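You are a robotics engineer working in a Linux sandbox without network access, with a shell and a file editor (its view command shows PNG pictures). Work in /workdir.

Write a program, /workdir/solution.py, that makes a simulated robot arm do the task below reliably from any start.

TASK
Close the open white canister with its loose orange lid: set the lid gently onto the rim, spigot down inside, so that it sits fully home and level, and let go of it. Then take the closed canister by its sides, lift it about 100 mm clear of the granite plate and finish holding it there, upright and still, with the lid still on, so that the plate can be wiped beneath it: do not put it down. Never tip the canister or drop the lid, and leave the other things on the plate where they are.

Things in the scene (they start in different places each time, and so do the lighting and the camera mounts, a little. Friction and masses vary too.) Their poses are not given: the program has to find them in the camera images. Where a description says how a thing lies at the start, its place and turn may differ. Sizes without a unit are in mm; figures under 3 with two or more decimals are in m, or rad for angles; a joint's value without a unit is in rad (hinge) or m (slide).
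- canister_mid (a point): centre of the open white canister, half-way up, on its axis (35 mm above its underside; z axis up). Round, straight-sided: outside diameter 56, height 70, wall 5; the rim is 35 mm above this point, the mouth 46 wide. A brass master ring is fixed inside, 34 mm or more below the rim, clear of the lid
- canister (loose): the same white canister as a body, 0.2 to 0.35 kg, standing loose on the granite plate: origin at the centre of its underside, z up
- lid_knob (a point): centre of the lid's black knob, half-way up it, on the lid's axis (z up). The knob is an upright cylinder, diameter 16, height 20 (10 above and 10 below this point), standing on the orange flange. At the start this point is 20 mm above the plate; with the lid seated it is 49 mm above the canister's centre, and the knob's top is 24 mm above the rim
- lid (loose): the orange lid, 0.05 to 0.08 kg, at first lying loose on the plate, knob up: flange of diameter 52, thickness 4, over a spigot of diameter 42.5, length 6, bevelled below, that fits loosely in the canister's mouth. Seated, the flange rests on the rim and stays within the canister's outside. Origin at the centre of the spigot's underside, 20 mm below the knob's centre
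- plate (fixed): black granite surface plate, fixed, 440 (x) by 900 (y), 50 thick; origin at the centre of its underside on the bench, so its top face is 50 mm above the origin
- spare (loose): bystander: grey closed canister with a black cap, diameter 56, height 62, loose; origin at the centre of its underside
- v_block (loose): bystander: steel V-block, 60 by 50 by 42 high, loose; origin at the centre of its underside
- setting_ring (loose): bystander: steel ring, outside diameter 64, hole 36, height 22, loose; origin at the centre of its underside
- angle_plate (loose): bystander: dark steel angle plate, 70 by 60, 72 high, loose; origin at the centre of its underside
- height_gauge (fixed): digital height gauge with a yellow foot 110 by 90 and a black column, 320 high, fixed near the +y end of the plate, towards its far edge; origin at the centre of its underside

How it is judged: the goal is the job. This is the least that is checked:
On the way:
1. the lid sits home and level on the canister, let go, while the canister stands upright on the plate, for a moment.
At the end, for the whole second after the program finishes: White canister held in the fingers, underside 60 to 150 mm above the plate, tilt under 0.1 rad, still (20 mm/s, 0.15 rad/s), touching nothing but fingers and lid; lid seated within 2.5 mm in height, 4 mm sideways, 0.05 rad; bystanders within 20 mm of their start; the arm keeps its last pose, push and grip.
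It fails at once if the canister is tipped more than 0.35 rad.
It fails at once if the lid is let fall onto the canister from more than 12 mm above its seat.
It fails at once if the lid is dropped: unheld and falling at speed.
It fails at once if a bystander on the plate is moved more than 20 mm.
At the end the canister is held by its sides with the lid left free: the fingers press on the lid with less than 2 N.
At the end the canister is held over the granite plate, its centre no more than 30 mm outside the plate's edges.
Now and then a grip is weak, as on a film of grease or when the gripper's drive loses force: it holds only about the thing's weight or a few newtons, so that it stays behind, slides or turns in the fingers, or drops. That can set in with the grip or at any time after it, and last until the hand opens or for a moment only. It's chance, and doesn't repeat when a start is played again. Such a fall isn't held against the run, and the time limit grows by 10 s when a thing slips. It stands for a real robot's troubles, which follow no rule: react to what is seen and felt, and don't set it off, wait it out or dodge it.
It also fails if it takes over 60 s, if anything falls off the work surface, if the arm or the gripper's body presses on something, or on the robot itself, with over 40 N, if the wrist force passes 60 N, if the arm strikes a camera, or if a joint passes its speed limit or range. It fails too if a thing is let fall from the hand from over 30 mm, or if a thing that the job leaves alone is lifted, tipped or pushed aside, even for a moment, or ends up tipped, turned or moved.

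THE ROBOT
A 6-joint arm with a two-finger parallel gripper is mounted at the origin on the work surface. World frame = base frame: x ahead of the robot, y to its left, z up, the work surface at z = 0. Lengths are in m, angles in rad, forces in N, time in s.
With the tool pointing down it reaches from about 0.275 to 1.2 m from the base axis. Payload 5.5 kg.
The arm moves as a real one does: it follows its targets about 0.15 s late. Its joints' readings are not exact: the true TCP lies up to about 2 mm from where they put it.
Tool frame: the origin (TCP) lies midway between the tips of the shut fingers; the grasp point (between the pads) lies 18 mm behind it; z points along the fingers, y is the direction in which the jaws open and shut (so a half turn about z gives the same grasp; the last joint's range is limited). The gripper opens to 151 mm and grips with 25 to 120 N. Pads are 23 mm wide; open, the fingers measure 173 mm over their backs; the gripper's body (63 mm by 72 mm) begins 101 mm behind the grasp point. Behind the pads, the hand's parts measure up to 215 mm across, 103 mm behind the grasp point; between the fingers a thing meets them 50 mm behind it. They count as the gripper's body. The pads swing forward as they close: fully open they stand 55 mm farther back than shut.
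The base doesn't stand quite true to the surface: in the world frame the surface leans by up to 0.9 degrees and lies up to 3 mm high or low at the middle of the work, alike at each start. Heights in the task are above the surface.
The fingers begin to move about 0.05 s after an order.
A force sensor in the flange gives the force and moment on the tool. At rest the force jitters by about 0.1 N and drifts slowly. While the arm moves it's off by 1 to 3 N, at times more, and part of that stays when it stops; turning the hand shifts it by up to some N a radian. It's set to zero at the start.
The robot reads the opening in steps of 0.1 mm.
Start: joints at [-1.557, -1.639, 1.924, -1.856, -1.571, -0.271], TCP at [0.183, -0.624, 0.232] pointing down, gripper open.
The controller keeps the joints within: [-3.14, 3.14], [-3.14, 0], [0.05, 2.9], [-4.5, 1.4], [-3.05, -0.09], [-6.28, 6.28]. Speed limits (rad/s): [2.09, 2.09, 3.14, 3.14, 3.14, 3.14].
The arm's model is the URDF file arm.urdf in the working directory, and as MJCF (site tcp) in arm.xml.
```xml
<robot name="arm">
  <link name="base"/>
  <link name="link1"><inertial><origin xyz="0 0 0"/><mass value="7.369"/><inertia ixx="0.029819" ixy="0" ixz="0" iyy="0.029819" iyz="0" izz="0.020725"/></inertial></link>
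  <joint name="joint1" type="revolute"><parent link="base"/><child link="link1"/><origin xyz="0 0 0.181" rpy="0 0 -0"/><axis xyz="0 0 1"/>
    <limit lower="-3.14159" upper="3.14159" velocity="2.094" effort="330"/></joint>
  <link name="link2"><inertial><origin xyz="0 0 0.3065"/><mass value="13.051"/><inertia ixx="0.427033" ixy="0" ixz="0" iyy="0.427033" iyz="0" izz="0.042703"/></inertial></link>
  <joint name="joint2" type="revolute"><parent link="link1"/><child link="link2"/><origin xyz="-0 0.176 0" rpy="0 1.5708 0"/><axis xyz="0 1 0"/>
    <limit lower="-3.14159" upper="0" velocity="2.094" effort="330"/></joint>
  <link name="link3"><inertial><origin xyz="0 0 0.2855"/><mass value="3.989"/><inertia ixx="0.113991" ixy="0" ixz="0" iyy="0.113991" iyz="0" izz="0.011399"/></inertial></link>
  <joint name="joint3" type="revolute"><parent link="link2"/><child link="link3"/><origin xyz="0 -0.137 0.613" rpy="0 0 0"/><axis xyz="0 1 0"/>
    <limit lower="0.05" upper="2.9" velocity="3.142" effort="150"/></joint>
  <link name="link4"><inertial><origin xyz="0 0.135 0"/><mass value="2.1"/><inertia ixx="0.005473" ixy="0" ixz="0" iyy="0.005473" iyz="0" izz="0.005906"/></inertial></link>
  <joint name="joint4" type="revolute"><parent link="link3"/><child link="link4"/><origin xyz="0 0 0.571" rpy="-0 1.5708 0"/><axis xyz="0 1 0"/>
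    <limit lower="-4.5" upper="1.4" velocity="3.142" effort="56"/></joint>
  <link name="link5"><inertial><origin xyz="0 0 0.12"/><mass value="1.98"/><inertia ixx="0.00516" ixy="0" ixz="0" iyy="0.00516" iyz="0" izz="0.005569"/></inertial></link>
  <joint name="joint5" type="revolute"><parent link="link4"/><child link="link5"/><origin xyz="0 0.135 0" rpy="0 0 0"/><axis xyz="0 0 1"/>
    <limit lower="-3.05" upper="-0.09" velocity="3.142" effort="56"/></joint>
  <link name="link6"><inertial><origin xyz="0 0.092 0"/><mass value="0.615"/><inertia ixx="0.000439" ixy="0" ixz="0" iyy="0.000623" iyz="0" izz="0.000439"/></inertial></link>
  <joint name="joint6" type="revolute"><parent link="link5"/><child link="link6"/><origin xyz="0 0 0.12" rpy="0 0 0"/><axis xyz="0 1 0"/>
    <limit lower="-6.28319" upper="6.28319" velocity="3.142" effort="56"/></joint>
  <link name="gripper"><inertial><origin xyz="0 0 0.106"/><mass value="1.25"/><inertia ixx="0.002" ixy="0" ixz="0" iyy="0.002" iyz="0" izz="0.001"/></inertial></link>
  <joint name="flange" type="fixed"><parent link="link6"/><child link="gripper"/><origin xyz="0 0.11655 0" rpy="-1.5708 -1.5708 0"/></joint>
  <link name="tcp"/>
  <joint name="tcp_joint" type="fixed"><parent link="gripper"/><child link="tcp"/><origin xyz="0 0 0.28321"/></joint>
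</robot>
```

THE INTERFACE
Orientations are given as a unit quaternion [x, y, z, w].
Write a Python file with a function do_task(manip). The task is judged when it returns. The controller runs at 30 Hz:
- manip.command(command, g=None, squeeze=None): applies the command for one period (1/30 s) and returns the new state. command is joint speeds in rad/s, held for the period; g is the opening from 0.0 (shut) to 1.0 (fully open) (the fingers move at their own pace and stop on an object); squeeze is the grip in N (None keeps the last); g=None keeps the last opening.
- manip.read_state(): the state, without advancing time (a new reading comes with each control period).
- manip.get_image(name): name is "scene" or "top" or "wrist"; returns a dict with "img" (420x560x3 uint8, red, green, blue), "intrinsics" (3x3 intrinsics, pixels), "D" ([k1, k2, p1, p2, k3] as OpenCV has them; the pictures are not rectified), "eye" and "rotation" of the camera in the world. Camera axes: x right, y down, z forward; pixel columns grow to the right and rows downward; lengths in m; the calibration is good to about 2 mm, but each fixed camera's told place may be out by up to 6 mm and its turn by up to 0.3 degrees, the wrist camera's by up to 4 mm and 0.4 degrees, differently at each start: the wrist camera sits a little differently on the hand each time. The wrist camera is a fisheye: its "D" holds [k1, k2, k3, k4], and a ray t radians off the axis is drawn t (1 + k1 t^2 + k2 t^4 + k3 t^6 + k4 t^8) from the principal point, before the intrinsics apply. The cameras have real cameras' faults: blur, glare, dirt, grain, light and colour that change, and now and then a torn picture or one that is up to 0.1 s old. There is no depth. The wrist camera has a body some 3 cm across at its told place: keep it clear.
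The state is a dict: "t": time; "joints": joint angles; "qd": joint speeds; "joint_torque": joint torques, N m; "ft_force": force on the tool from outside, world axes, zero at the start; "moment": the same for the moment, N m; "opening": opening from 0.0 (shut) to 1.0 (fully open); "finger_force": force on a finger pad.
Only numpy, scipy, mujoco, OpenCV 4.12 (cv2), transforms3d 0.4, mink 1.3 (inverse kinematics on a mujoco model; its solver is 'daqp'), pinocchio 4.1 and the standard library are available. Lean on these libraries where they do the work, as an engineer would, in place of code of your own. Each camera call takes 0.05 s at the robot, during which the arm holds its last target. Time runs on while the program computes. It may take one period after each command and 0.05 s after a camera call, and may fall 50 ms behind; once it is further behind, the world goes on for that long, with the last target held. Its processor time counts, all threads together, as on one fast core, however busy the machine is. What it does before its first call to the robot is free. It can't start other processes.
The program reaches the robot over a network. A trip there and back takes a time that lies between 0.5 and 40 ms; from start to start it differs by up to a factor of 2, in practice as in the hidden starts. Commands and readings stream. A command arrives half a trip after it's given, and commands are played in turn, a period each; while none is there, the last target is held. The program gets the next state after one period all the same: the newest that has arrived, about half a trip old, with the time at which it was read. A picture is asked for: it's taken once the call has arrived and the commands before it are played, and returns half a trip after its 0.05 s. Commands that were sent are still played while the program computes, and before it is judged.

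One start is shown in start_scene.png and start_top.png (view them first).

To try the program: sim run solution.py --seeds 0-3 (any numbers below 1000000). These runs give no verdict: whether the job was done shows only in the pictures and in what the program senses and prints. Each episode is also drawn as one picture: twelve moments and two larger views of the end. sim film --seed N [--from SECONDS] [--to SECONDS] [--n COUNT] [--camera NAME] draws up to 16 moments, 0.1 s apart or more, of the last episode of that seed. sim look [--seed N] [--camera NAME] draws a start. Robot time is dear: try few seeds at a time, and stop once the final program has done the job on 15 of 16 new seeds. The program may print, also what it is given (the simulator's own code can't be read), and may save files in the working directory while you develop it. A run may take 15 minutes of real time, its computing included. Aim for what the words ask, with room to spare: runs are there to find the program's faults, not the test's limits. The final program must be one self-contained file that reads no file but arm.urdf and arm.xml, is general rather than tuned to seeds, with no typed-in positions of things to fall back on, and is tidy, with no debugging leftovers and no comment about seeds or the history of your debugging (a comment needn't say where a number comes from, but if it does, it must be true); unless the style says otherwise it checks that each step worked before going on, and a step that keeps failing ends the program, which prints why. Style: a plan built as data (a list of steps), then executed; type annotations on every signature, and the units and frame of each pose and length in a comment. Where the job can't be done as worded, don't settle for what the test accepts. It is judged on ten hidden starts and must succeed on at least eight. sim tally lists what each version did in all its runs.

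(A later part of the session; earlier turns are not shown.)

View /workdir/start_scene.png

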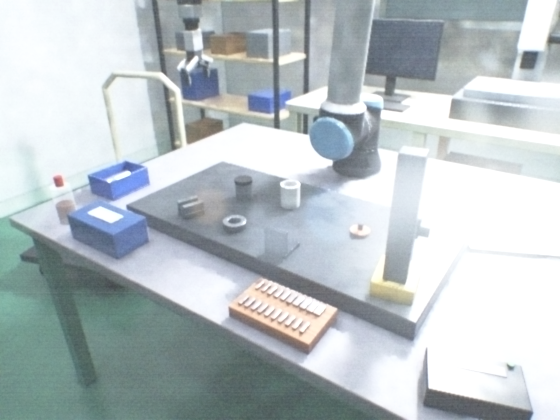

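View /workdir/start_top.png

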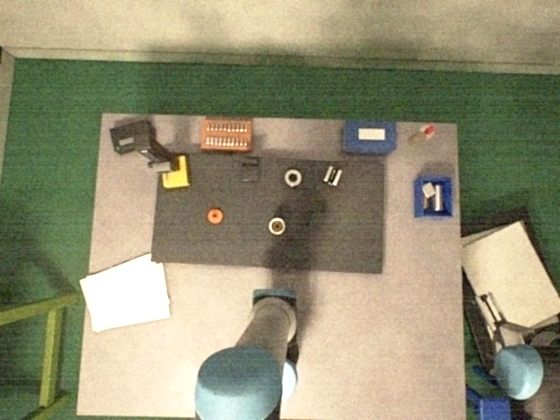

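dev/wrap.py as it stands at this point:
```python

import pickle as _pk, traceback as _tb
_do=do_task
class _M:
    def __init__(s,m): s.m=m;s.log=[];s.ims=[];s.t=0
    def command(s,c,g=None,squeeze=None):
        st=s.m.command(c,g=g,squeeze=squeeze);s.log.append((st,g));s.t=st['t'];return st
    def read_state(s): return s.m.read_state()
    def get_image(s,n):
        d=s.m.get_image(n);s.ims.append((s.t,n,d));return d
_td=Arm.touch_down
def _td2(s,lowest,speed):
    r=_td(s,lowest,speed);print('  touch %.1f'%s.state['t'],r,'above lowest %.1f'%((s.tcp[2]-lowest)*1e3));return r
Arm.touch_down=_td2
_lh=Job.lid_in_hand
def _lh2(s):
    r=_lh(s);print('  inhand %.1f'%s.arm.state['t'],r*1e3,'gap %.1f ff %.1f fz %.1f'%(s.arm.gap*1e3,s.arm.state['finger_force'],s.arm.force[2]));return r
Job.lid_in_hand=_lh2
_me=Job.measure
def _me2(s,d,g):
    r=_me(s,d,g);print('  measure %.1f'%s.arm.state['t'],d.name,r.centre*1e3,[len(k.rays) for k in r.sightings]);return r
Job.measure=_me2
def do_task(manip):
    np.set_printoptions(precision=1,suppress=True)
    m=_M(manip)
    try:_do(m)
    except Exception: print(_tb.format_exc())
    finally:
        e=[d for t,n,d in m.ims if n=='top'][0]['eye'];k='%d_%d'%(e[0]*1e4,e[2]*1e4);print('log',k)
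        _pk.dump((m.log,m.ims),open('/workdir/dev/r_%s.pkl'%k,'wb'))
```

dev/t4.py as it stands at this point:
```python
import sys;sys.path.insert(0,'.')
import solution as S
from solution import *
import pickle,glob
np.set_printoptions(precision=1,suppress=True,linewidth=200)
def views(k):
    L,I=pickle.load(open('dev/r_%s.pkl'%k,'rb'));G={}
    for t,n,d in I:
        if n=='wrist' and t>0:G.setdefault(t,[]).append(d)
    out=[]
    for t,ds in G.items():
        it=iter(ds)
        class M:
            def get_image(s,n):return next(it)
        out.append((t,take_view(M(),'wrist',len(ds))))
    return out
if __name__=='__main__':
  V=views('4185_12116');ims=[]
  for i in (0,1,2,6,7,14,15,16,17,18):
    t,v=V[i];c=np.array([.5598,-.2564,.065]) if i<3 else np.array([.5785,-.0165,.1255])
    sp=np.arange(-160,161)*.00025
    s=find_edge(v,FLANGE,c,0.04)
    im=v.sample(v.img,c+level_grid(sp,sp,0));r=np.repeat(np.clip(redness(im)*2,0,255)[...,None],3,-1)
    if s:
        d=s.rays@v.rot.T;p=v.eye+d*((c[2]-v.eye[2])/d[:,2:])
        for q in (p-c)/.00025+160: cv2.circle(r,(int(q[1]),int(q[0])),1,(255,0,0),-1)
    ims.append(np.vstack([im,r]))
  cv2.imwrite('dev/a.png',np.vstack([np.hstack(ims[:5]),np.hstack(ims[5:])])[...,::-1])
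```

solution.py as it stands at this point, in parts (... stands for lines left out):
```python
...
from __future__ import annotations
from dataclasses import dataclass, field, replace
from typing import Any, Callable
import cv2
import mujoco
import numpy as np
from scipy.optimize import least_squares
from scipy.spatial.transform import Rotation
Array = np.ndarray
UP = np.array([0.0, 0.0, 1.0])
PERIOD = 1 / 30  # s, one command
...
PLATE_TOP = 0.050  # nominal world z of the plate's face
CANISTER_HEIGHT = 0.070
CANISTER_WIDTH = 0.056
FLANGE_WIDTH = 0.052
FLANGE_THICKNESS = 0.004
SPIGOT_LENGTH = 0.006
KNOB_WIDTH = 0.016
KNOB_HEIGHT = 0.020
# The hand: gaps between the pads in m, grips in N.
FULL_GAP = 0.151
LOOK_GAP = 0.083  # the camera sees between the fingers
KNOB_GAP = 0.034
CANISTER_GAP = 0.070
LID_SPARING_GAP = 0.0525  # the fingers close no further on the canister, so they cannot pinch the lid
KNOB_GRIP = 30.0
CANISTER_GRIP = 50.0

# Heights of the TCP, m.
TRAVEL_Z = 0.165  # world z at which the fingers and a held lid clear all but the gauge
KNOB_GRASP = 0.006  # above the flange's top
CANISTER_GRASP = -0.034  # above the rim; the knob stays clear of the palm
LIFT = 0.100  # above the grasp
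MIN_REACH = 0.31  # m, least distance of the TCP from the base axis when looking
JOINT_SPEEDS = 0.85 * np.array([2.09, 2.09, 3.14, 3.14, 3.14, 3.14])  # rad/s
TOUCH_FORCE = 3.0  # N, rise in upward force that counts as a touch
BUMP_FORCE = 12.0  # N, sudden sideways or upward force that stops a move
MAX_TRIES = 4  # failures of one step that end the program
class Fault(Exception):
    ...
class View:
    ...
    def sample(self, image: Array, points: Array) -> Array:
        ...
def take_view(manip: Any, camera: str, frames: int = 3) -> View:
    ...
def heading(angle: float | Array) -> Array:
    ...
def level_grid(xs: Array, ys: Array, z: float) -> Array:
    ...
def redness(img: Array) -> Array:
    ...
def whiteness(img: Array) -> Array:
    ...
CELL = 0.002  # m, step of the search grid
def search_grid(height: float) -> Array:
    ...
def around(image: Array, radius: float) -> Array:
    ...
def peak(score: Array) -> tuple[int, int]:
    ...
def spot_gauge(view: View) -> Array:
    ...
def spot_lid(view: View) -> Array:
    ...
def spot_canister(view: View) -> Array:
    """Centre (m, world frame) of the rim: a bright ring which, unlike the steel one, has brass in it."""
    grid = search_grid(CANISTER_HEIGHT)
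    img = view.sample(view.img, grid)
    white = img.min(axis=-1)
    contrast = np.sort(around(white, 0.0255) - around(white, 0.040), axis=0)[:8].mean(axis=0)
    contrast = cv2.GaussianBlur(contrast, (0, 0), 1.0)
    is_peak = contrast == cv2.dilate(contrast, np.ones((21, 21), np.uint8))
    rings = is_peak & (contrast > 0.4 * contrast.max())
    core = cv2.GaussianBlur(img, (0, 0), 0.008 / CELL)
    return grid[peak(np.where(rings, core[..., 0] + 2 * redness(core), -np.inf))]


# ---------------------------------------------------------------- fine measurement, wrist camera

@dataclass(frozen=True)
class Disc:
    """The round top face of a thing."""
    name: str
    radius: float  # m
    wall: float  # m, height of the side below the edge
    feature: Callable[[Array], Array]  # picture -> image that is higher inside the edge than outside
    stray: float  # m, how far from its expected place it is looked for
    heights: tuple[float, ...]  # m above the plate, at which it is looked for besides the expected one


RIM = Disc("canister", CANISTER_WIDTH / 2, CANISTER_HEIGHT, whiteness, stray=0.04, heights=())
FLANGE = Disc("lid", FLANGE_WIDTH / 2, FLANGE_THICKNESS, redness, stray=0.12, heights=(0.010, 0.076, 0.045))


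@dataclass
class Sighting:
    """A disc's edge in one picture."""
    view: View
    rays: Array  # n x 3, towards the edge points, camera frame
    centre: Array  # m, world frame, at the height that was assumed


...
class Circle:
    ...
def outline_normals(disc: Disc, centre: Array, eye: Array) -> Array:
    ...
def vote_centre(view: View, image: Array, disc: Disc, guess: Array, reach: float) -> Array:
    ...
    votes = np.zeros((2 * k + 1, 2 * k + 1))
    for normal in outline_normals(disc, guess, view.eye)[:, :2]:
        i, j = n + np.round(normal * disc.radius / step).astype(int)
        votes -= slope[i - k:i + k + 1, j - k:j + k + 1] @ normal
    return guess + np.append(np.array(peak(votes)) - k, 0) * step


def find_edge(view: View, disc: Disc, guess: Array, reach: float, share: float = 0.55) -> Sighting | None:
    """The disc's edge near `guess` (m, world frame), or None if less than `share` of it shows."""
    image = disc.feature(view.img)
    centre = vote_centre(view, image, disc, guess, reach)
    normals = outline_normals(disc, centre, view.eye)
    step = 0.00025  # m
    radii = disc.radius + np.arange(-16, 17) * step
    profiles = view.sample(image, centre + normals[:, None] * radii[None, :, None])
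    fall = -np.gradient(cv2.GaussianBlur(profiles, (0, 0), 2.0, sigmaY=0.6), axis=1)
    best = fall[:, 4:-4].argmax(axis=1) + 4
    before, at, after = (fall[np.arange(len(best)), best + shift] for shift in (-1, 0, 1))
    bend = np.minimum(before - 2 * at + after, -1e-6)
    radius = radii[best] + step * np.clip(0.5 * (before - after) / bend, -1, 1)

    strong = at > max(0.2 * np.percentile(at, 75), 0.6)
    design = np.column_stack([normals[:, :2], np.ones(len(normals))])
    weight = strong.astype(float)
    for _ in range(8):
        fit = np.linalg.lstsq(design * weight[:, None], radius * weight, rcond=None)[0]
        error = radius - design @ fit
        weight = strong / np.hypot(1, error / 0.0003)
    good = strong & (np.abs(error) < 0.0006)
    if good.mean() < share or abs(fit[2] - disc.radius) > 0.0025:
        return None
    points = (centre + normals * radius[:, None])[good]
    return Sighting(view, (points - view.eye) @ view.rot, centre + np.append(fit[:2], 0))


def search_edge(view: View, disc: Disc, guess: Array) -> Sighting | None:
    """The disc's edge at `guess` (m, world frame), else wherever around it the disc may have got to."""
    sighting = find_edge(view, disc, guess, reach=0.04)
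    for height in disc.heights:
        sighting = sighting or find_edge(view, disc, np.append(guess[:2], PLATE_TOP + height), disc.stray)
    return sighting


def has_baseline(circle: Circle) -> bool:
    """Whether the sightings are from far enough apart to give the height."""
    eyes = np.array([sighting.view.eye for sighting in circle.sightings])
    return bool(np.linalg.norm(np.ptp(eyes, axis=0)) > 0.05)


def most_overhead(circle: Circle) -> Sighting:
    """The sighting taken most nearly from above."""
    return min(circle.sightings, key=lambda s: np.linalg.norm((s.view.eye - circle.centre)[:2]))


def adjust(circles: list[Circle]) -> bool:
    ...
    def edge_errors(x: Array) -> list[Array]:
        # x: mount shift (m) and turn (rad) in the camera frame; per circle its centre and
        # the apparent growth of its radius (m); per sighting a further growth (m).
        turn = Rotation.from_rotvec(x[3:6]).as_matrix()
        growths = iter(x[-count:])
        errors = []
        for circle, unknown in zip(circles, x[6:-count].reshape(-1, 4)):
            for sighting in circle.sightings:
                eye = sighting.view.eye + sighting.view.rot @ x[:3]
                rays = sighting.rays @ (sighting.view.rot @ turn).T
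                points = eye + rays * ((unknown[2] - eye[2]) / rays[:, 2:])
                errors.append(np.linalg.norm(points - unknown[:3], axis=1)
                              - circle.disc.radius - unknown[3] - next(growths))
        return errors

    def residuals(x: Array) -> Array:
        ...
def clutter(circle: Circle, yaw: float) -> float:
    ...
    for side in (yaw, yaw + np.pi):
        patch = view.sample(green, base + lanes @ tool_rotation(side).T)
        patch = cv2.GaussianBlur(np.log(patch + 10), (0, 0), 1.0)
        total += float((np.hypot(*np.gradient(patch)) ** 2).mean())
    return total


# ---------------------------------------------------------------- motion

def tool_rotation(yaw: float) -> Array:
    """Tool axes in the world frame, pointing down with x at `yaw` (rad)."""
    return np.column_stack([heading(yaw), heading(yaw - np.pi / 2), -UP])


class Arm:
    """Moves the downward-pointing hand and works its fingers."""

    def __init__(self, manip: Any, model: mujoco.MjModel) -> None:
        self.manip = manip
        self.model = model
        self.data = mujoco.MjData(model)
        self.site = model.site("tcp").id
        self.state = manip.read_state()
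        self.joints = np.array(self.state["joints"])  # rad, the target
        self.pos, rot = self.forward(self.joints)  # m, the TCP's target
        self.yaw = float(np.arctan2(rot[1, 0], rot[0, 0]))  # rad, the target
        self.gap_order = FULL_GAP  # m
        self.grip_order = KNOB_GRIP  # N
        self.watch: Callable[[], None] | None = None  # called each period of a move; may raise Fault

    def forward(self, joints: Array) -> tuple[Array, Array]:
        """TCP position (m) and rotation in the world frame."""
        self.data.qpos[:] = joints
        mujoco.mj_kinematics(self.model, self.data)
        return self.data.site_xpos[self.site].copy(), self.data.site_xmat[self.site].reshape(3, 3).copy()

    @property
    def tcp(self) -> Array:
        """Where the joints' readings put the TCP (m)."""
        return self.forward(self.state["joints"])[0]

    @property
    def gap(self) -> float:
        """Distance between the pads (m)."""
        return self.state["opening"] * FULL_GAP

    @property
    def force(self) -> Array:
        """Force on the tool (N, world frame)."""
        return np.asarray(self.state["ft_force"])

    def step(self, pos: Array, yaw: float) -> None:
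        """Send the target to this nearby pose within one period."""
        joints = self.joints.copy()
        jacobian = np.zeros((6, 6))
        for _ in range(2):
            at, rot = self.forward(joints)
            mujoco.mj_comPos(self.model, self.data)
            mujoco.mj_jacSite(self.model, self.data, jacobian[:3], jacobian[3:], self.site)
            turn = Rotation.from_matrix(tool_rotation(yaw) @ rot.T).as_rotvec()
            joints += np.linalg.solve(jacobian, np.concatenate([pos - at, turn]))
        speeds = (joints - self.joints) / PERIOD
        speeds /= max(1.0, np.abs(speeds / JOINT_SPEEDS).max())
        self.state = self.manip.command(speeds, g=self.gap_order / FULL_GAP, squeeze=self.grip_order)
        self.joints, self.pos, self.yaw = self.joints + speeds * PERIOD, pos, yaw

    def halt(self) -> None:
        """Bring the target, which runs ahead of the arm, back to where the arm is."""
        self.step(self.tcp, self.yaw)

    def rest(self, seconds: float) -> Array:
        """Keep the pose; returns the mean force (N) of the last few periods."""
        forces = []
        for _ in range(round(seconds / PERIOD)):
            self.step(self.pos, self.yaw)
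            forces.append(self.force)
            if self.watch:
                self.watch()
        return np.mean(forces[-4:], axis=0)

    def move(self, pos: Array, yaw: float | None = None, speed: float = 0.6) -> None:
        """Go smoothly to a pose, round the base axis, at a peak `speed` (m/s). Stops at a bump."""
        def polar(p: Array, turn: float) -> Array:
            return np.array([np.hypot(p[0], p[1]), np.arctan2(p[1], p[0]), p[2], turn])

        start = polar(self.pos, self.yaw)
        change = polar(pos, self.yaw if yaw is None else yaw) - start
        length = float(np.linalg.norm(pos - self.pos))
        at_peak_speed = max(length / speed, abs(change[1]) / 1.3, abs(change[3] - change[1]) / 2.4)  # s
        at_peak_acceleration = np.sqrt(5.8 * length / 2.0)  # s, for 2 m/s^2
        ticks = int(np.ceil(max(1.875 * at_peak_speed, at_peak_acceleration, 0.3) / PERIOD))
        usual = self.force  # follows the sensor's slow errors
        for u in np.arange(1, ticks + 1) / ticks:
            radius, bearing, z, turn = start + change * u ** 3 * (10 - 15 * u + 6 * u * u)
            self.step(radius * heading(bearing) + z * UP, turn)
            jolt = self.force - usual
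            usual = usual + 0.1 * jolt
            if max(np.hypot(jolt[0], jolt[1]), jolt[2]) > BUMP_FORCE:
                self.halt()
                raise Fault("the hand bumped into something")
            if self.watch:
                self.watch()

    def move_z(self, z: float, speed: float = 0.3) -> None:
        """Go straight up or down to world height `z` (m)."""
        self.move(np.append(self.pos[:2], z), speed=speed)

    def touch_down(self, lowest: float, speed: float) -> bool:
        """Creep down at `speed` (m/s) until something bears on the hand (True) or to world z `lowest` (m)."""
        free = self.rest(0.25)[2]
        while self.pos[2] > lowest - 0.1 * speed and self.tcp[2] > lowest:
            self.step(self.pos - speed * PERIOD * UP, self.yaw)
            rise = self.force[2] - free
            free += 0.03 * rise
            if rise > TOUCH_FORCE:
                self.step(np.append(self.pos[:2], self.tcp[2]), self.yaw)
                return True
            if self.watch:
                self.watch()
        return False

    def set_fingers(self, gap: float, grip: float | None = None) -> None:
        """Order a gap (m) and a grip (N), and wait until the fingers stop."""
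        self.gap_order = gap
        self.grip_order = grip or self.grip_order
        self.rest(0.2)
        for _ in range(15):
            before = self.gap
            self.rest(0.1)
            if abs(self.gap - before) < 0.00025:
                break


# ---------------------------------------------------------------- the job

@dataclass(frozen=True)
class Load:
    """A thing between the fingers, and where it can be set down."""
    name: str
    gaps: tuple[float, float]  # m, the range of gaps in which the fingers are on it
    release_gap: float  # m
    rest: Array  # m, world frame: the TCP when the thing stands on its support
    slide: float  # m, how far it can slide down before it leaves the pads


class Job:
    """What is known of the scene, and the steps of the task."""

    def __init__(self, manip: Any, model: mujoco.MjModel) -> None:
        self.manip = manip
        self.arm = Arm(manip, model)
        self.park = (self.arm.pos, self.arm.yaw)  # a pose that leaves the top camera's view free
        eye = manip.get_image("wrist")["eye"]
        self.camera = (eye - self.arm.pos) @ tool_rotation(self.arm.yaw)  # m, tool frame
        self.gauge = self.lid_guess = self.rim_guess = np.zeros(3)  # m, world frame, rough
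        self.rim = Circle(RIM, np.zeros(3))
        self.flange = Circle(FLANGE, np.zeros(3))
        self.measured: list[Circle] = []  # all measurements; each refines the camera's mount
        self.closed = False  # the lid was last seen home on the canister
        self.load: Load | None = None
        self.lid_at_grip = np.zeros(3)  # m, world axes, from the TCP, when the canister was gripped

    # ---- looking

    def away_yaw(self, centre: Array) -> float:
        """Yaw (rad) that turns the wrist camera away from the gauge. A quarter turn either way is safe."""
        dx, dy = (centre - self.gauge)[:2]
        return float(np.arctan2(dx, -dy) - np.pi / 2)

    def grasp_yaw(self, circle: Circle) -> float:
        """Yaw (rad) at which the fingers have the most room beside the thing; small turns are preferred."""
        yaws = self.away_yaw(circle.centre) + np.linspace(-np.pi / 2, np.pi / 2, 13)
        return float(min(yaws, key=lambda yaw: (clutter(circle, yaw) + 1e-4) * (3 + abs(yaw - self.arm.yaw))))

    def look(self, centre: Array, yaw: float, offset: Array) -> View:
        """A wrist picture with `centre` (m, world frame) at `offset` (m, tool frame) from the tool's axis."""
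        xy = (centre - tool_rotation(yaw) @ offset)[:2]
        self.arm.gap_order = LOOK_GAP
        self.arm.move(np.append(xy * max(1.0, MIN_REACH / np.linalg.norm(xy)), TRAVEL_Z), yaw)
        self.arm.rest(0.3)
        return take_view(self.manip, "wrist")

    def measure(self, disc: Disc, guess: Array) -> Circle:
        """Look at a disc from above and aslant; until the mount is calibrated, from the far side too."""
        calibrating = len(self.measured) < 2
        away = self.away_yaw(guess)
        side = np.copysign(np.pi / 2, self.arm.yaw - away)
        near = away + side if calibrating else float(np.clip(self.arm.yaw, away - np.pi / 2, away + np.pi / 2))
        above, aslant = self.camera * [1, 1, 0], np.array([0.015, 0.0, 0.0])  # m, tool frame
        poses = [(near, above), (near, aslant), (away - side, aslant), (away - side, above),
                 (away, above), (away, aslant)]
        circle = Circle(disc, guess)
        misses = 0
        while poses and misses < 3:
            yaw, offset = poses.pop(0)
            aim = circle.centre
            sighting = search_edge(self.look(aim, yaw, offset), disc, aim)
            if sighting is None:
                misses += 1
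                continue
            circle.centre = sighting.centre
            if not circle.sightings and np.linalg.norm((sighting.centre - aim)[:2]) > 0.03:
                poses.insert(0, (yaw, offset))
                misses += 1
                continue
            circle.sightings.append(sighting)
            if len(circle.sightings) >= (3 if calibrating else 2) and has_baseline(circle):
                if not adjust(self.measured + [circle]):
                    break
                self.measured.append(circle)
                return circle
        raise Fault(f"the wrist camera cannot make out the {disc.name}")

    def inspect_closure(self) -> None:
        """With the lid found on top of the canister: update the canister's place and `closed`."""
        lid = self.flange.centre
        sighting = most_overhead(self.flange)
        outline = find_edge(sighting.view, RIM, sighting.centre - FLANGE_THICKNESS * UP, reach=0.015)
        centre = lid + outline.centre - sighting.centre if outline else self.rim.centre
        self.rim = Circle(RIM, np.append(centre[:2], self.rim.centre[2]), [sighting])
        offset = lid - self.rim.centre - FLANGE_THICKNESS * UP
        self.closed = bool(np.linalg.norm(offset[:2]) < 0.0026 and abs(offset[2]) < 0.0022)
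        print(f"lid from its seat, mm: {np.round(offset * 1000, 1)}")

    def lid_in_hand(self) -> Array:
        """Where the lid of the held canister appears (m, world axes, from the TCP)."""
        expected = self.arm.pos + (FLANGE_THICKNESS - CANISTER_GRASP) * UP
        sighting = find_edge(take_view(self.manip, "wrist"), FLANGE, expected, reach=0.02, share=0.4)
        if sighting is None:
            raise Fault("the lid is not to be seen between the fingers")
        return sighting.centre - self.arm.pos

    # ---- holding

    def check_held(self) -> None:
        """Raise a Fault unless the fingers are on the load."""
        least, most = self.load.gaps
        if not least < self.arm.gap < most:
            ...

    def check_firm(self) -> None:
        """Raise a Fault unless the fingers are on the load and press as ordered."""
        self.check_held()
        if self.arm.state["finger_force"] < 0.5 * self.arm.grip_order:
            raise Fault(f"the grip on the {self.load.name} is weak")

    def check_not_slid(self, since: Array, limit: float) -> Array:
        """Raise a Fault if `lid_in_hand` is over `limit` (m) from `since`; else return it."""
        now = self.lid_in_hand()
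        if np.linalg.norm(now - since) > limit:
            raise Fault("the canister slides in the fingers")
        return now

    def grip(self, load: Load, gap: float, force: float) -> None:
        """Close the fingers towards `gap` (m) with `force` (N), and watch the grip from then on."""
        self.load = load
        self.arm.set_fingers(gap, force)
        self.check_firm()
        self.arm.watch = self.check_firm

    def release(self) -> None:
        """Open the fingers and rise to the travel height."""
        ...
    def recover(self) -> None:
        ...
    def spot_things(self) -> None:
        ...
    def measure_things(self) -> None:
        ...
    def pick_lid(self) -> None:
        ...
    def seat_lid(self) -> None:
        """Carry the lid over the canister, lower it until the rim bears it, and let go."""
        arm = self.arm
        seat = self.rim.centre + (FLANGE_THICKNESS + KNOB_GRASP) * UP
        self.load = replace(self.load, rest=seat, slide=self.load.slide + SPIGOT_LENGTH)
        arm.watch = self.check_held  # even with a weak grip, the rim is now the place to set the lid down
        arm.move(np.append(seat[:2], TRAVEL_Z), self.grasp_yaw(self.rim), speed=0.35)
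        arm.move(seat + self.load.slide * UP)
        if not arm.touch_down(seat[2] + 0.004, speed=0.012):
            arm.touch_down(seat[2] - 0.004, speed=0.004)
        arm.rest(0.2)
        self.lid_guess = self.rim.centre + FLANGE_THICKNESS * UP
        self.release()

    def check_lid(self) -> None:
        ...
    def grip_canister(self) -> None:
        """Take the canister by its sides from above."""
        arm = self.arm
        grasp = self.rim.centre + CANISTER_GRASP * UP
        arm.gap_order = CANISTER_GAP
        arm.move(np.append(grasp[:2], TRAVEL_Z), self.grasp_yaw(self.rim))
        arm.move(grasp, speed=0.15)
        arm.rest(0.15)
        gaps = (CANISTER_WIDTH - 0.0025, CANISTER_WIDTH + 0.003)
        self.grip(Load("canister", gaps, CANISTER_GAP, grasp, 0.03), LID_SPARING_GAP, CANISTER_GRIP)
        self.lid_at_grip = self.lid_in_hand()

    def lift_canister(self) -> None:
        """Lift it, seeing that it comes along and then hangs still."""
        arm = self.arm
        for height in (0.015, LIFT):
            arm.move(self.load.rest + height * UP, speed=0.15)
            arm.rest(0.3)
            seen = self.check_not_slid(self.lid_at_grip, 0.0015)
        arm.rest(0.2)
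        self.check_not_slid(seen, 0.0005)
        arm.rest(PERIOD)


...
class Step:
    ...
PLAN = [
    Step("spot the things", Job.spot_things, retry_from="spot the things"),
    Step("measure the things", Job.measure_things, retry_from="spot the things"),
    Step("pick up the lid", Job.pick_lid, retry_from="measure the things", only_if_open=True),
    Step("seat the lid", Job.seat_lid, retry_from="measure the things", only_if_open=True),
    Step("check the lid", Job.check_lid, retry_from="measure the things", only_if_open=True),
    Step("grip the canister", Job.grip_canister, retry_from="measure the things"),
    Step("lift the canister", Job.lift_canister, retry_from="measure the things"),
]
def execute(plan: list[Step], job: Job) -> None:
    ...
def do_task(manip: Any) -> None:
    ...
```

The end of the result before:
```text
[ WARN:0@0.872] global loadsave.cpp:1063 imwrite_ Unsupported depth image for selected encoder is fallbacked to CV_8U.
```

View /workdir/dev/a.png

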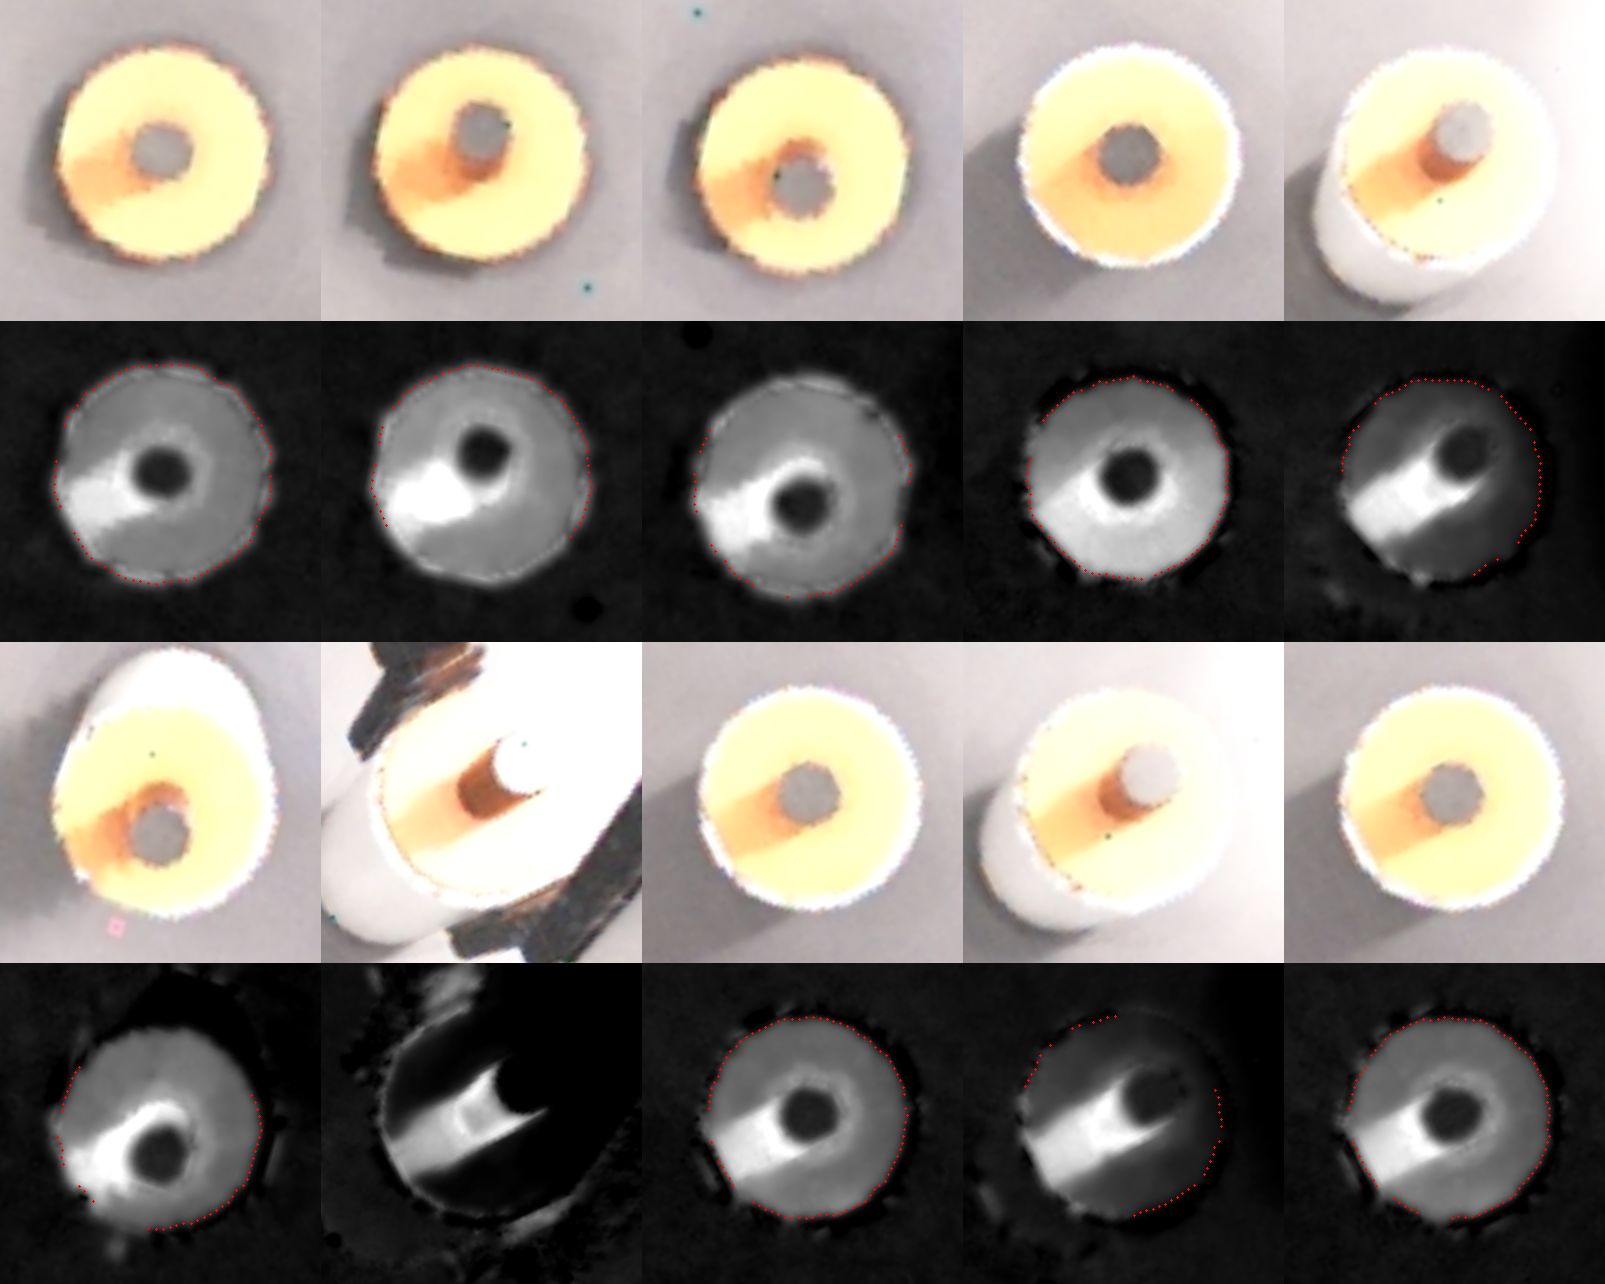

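```bash
cd /workdir; cat > dev/edit2.py <<'E'
s=open('solution.py').read()
def rep(a,b):
    global s
    assert s.count(a)==1,a
    s=s.replace(a,b)
rep("CANISTER_GRIP = 50.0","CANISTER_GRIP = 35.0")
rep('''    centre: Array  # m, world frame, at the height that was assumed
''','''    centre: Array  # m, world frame, at the height that was assumed
    washed_out: bool  # glare on the plate eats into the edge
''')
rep("reach: float, share: float = 0.55) -> Sighting | None:","reach: float) -> Sighting | None:")
rep('''"""The disc's edge near `guess` (m, world frame), or None if less than `share` of it shows."""''','''"""The disc's edge within `reach` (m) of `guess` (m, world frame), or None if too little of it shows."""''')
rep("good.mean() < share","good.mean() < 0.55")
rep('''    return Sighting(view, (points - view.eye) @ view.rot, centre + np.append(fit[:2], 0))
''','''    backdrop = view.sample(view.img, centre + normals[None] * (disc.radius + 0.006)).min(axis=-1)
    return Sighting(view, (points - view.eye) @ view.rot, centre + np.append(fit[:2], 0),
                    washed_out=bool((backdrop > 228).mean() > 0.25))
''')
a=s.index("def has_baseline");b=s.index("def most_overhead")
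s=s[:a]+'''def enough(sightings: list[Sighting], needed: int) -> bool:
    """Whether there are `needed` sightings, from far enough apart to give the height."""
    eyes = np.array([sighting.view.eye for sighting in sightings])
    return len(eyes) >= needed and bool(np.linalg.norm(np.ptp(eyes, axis=0)) > 0.05)


'''+s[b:]
rep('''                errors.append(np.linalg.norm(points - unknown[:3], axis=1)
                              - circle.disc.radius - unknown[3] - next(growths))
''','''                radius = circle.disc.radius + unknown[3] + next(growths)
                trust = 0.2 if sighting.washed_out else 1.0
                errors.append(trust * (np.linalg.norm(points - unknown[:3], axis=1) - radius))
''')
rep('''# ---------------------------------------------------------------- motion
''','''def lid_strip(view: View, lid: Array, yaw: float, margin: float) -> Array:
    """Fine detail of the strip of the lid that shows between the fingers, 0.5 mm a cell.

    `lid` is the flange's centre (m, world frame); `margin` (m) widens the strip all round.
    """
    xs = np.arange(-0.020 - margin, 0.032 + margin, 0.0005)  # m, tool frame
    ys = np.arange(-0.014 - margin, 0.014 + margin, 0.0005)
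    detail = cv2.GaussianBlur(view.img, (0, 0), 1.0) - cv2.GaussianBlur(view.img, (0, 0), 3.0)
    return view.sample(detail, lid + level_grid(xs, ys, 0.0) @ tool_rotation(yaw).T)


def strip_shift(narrow: Array, wide: Array) -> Array | None:
    """Where (m, tool x and y) a strip is found in a wider one, from its middle; None if it is not."""
    match = cv2.matchTemplate(wide, narrow, cv2.TM_CCOEFF_NORMED)
    if match.max() < 0.5:
        return None
    fine = cv2.resize(match, None, fx=5, fy=5, interpolation=cv2.INTER_CUBIC)
    return (np.array(peak(fine)) - (np.array(fine.shape) - 1) / 2) * 0.0001


# ---------------------------------------------------------------- motion
''')
a=s.index("        circle = Circle(disc, guess)");b=s.index("    def inspect_closure")
s=s[:a]+'''        needed = 3 if calibrating else 2
        circle = Circle(disc, guess)
        clear: list[Sighting] = []
        for _ in range(needed + 2):
            yaw, offset = poses[0]
            aim = circle.centre
            sighting = search_edge(self.look(aim, yaw, offset), disc, aim)
            if sighting:
                circle.centre = sighting.centre
                if not circle.sightings and np.linalg.norm((sighting.centre - aim)[:2]) > 0.03:
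                    continue  # it has strayed: take this picture again, over its real place
                circle.sightings.append(sighting)
                clear += [] if sighting.washed_out else [sighting]
            poses.pop(0)
            if enough(clear, needed):
                break
        if not (enough(circle.sightings, needed) and adjust(self.measured + [circle])):
            raise Fault(f"the wrist camera cannot make out the {disc.name}")
        self.measured.append(circle)
        return circle

'''+s[b:]
rep('''        self.closed = bool(np.linalg.norm(offset[:2]) < 0.0026 and abs(offset[2]) < 0.0022)
''','''        # A lid well within the mouth's play has nothing to hang on; nearer the limit its height decides.
        sideways = np.linalg.norm(offset[:2])
        self.closed = bool(sideways < 0.0013 or (sideways < 0.0026 and offset[2] < 0.002))
''')
a=s.index("    def lid_in_hand");b=s.index("    # ---- holding")
s=s[:a]+'''    def held_lid_strip(self, margin: float) -> Array:
        """`lid_strip` of the lid on the canister in the hand."""
        lid = self.arm.tcp + (FLANGE_THICKNESS - CANISTER_GRASP) * UP
        return lid_strip(take_view(self.manip, "wrist"), lid, self.arm.yaw, margin)

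'''+s[b:]
a=s.index("    def check_not_slid");b=s.index("    def grip(")
s=s[:a]+'''    def check_not_slid(self, since: Array, limit: float) -> Array:
        """How far the held canister appears to have moved since the grip (m, tool x and y).

        Raises a Fault if that is over `limit` (m) from `since`. A slide down appears about halved.
        """
        shift = strip_shift(self.strip_at_grip, self.held_lid_strip(margin=0.008))
        if shift is None or np.linalg.norm(shift - since) > limit:
            raise Fault("the canister slides in the fingers")
        return shift

'''+s[b:]
rep("        self.lid_at_grip = np.zeros(3)  # m, world axes, from the TCP, when the canister was gripped\n","        self.strip_at_grip = np.zeros(0)  # how the lid looked when the canister was gripped\n")
rep("self.lid_at_grip = self.lid_in_hand()","self.strip_at_grip = self.held_lid_strip(margin=0.0)")
rep("self.check_not_slid(self.lid_at_grip, 0.0015)","self.check_not_slid(np.zeros(2), 0.002)")
rep("gaps = (CANISTER_WIDTH - 0.0025, CANISTER_WIDTH + 0.003)","gaps = (LID_SPARING_GAP + 0.0003, CANISTER_WIDTH + 0.003)")
rep("arm.touch_down(seat[2] - 0.004, speed=0.004)","arm.touch_down(seat[2] - 0.005, speed=0.004)")
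open('solution.py','w').write(s)
w=open('dev/wrap.py').read()
a=w.index('_lh=');b=w.index('_me=')
w=w[:a]+'''_ss=strip_shift
def strip_shift(a,b):
    r=_ss(a,b);print('  shift',None if r is None else r*1e3,'%.2f'%cv2.matchTemplate(b,a,cv2.TM_CCOEFF_NORMED).max());return r
'''+w[b:]
w=w.replace("[len(k.rays) for","[len(k.rays)*(-1 if k.washed_out else 1) for")
open('dev/wrap.py','w').write(w)
E
python3 dev/edit2.py
cat > dev/t5.py <<'E'
import sys;sys.path.insert(0,'dev')
from t4 import *
for k,idx in (('4008_12323',(-4,-3,-2,-1)),('4122_12376',(-4,-3,-2,-1)),('4252_12388',(-4,-3,-2,-1)),('4185_12116',(15,-3))):
    V=views(k);ref=None
    for i in idx:
        t,v=V[i];x=v.rot@np.array([0.002,-0.9337,-0.358]);yaw=np.arctan2(x[1],x[0])
        lid=v.eye-tool_rotation(yaw)@[0.0985,-0.01545,-0.2235]+0.038*UP
        if ref is None: ref=lid_strip(v,lid,yaw,0)
        for dz in (0,0.004):
          w=lid_strip(v,lid+dz*UP,yaw,0.008);print(k,t,dz,strip_shift(ref,w)*1e3,cv2.matchTemplate(w,ref,cv2.TM_CCOEFF_NORMED).max(),ref.shape,w.shape)
V=views('4185_12116')
for i,(t,v) in enumerate(V):
    s=find_edge(v,FLANGE,np.array([.5598,-.2564,.065]),.04) if i<3 else find_edge(v,RIM,np.array([.5785,-.0165,.1215]),.04) if i<6 else find_edge(v,FLANGE,np.array([.5785,-.0165,.1255]),.04)
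    print(t,s and s.washed_out,end='; ')
E
python3 dev/t5.py
```

```text
4008_12323 23.7167 0 [0. 0.] 1.0 (104, 56, 3) (136, 88, 3)
4008_12323 23.7167 0.004 [ 1.8 -0.3] 0.97781575 (104, 56, 3) (136, 88, 3)
4008_12323 24.4667 0 [-0.3  0.2] 0.9877802 (104, 56, 3) (136, 88, 3)
4008_12323 24.4667 0.004 [ 1.6 -0.2] 0.9849463 (104, 56, 3) (136, 88, 3)
4008_12323 25.9833 0 [-0.3  0.2] 0.9858165 (104, 56, 3) (136, 88, 3)
4008_12323 25.9833 0.004 [ 1.6 -0.2] 0.9815622 (104, 56, 3) (136, 88, 3)
4008_12323 26.3333 0 [-0.3  0.2] 0.98584026 (104, 56, 3) (136, 88, 3)
4008_12323 26.3333 0.004 [ 1.6 -0.2] 0.9815385 (104, 56, 3) (136, 88, 3)
4122_12376 22.9417 0 [0. 0.] 1.0 (104, 56, 3) (136, 88, 3)
4122_12376 22.9417 0.004 [ 1.8 -0.3] 0.9777577 (104, 56, 3) (136, 88, 3)
4122_12376 23.6917 0 [-0.2  0.2] 0.9857082 (104, 56, 3) (136, 88, 3)
4122_12376 23.6917 0.004 [ 1.6 -0.2] 0.9831132 (104, 56, 3) (136, 88, 3)
4122_12376 25.2083 0 [-0.2  0.2] 0.98062456 (104, 56, 3) (136, 88, 3)
4122_12376 25.2083 0.004 [ 1.6 -0.2] 0.9778843 (104, 56, 3) (136, 88, 3)
4122_12376 25.5583 0 [-0.2  0.2] 0.9803902 (104, 56, 3) (136, 88, 3)
4122_12376 25.5583 0.004 [ 1.6 -0.2] 0.97799164 (104, 56, 3) (136, 88, 3)
4252_12388 24.9667 0 [0. 0.] 1.0 (104, 56, 3) (136, 88, 3)
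4252_12388 24.9667 0.004 [ 1.8 -0.3] 0.9748925 (104, 56, 3) (136, 88, 3)
4252_12388 25.725 0 [0.2 0.2] 0.98307383 (104, 56, 3) (136, 88, 3)
4252_12388 25.725 0.004 [ 2.1 -0.2] 0.97398597 (104, 56, 3) (136, 88, 3)
4252_12388 27.2417 0 [0.2 0.2] 0.9758571 (104, 56, 3) (136, 88, 3)
4252_12388 27.2417 0.004 [ 2.1 -0.2] 0.96495485 (104, 56, 3) (136, 88, 3)
4252_12388 27.5917 0 [0.2 0.2] 0.9753823 (104, 56, 3) (136, 88, 3)
4252_12388 27.5917 0.004 [ 2.1 -0.2] 0.9650682 (104, 56, 3) (136, 88, 3)
4185_12116 44.7833 0 [0. 0.] 1.0 (104, 56, 3) (136, 88, 3)
4185_12116 44.7833 0.004 [ 2.1 -0.3] 0.98967934 (104, 56, 3) (136, 88, 3)
4185_12116 74.7083 0 [-0.2 -0.4] 0.98360044 (104, 56, 3) (136, 88, 3)
4185_12116 74.7083 0.004 [ 1.8 -0.8] 0.9771033 (104, 56, 3) (136, 88, 3)
2.1 False; 3.0583 False; 5.975 False; 7.2917 False; 8.275 False; 11.2 False; 20.4833 False; 21.4333 True; 22.6833 False; 23.6417 True; 28.725 False; 29.675 True; 37.8917 False; 38.85 None; 41.3333 False; 44.7833 None; 46.9667 False; 47.925 True; 56.225 False; 57.175 True; 58.4917 False; 59.45 None; 67.8917 False; 68.8417 True; 71.125 False; 74.7083 None; 76.925 False; 77.875 None;
```

```bash
cd /workdir; cat solution.py dev/wrap.py > dev/run.py; sim run dev/run.py --seeds 0 | grep -v drawn;  sim run dev/run.py --seeds 4-10 | grep -v drawn
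```

```text
seed 0: ran (31.21 s, 0.06 s of it while the program computed)
  peaks (forces smoothed over 0.04 s; joint_speed as a share of its limit): {'wrist_N': 9.76, 'joint_speed': 0.75}
  printed:
      measure 5.9 lid [ 559.9 -256.2   64.9] [73, 59, 48]
      measure 11.2 canister [578.9 -16.2 121.5] [89, 54, 53]
      touch 17.9 False above lowest 0.5
      touch 18.6 True above lowest 6.5
      measure 23.9 lid [579.4 -16.6 127.5] [81, -51, 34]
    lid from its seat, mm: [ 0.4 -0.4  2.4]
      shift [ 0.  -0.1] 1.00
      shift [-0.1 -0.1] 0.99
      shift [ 0.  -0.1] 0.99
    29.9 s, done: holding the closed canister
    log 4185_12116
1 run
seed 4: ran (40.81 s, 0.11 s of it while the program computed)
  peaks (forces smoothed over 0.04 s; joint_speed as a share of its limit): {'wrist_N': 18.49, 'joint_speed': 0.75}
  printed:
      measure 7.4 lid [606.3 201.7  55.1] [89, 56, 54]
      measure 12.9 canister [ 531.  -173.3  118.2] [90, 56, 56]
    16.3 s, pick up the lid: the grip on the lid is weak
      touch 17.6 True above lowest 6.2
      measure 20.4 lid [606.6 201.4  54.9] [86, 52]
      measure 23.1 canister [ 530.8 -173.2  117.8] [90, 53]
      touch 31.1 False above lowest 0.5
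      touch 32.0 True above lowest 5.7
      measure 34.8 lid [ 531.1 -173.3  121. ] [88, 45]
    lid from its seat, mm: [ 0.4 -0.1 -0.8]
      shift [-0.1  0.1] 1.00
      shift [0.  0.1] 0.99
      shift [0.1 0.1] 0.99
    39.5 s, done: holding the closed canister
    log 4018_12359
seed 5: ran (29.98 s, 0.1 s of it while the program computed)
  peaks (forces smoothed over 0.04 s; joint_speed as a share of its limit): {'wrist_N': 8.76, 'joint_speed': 0.75}
  printed:
      measure 6.3 lid [ 533.1 -136.7   58.3] [87, 61, 62]
      measure 11.7 canister [504.7 267.  114.3] [90, 56, 57]
      touch 19.9 False above lowest 0.5
      touch 21.1 True above lowest 4.7
      measure 23.9 lid [504.7 266.9 117.8] [77, 60]
    lid from its seat, mm: [ 0.  -0.2 -0.5]
      shift [-0.1  0. ] 1.00
      shift [ 0.1 -0.1] 0.99
      shift [ 0.1 -0.1] 0.99
    28.7 s, done: holding the closed canister
    log 4109_12234
seed 6: ran (29.63 s, 0.09 s of it while the program computed)
  peaks (forces smoothed over 0.04 s; joint_speed as a share of its limit): {'wrist_N': 9.24, 'joint_speed': 0.76}
  printed:
      measure 6.4 lid [432.2 -69.7  61.1] [85, 53, 53]
      measure 12.6 canister [ 345.5 -271.1  123.2] [90, 55, -34, 90]
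      touch 19.7 False above lowest 0.5
      touch 20.9 True above lowest 4.8
      measure 23.7 lid [ 345.9 -271.3  125.6] [81, 52]
    lid from its seat, mm: [ 0.4 -0.2 -1.6]
      shift [-0.1 -0.1] 0.99
      shift [-0.1 -0.2] 0.99
      shift [-0.1 -0.2] 0.99
    28.3 s, done: holding the closed canister
    log 4380_12264
seed 7: ran (29.26 s, 0.1 s of it while the program computed)
  peaks (forces smoothed over 0.04 s; joint_speed as a share of its limit): {'wrist_N': 9.95, 'joint_speed': 0.75}
  printed:
      measure 6.8 lid [594.6  52.9  61.4] [80, 62, 60]
      measure 11.8 canister [580.3 228.5 118.4] [90, 55, 56]
      touch 18.1 False above lowest 0.5
      touch 18.9 True above lowest 6.3
      measure 21.7 lid [579.8 228.3 122.9] [90, 51]
    lid from its seat, mm: [-0.7 -0.2  0.5]
      shift [ 0.1 -0.1] 0.99
      shift [ 0.1 -0.2] 0.97
      shift [ 0.1 -0.2] 0.97
    28.0 s, done: holding the closed canister
    log 3978_12164
seed 8: ran (28.49 s, 0.09 s of it while the program computed)
  peaks (forces smoothed over 0.04 s; joint_speed as a share of its limit): {'wrist_N': 11.78, 'joint_speed': 0.76}
  printed:
      measure 6.7 lid [499.9  43.   58.7] [88, 58, 54]
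      measure 11.7 canister [474.5 233.7 116.7] [90, 56, 55]
      touch 18.6 False above lowest 0.5
      touch 19.7 True above lowest 5.3
      measure 22.5 lid [475.  234.3 120.7] [81, 52]
    lid from its seat, mm: [ 0.3  0.6 -0. ]
      shift [0.1 0. ] 1.00
      shift [ 0.  -0.1] 1.00
      shift [ 0.  -0.1] 1.00
    27.2 s, done: holding the closed canister
    log 4328_12285
seed 9: stopped at 3.37 s: the arm or the gripper's body pressed on something with over 40 N (gripper body on height_gauge_c1) (3.37 s, 0.09 s of it while the program computed)
  peaks (forces smoothed over 0.04 s; joint_speed as a share of its limit): {'wrist_N': 75.08, 'joint_speed': 0.46}
  printed:
    log 4111_12372
seed 10: ran (28.37 s, 0.06 s of it while the program computed)
  peaks (forces smoothed over 0.04 s; joint_speed as a share of its limit): {'wrist_N': 8.62, 'joint_speed': 0.76}
  printed:
      measure 6.6 lid [514.2  -0.8  56.5] [87, 58, 51]
      measure 11.7 canister [557.  214.6 115.2] [90, 56, 55]
      touch 18.4 False above lowest 0.5
      touch 19.5 True above lowest 4.9
      measure 22.3 lid [557.2 214.3 116.4] [90, 58]
    lid from its seat, mm: [ 0.1 -0.5 -2.8]
      shift [-0.1  0.1] 1.00
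      shift [-0.1  0.1] 0.99
      shift [0. 0.] 0.99
    27.1 s, done: holding the closed canister
    log 4375_12431
7 run
```

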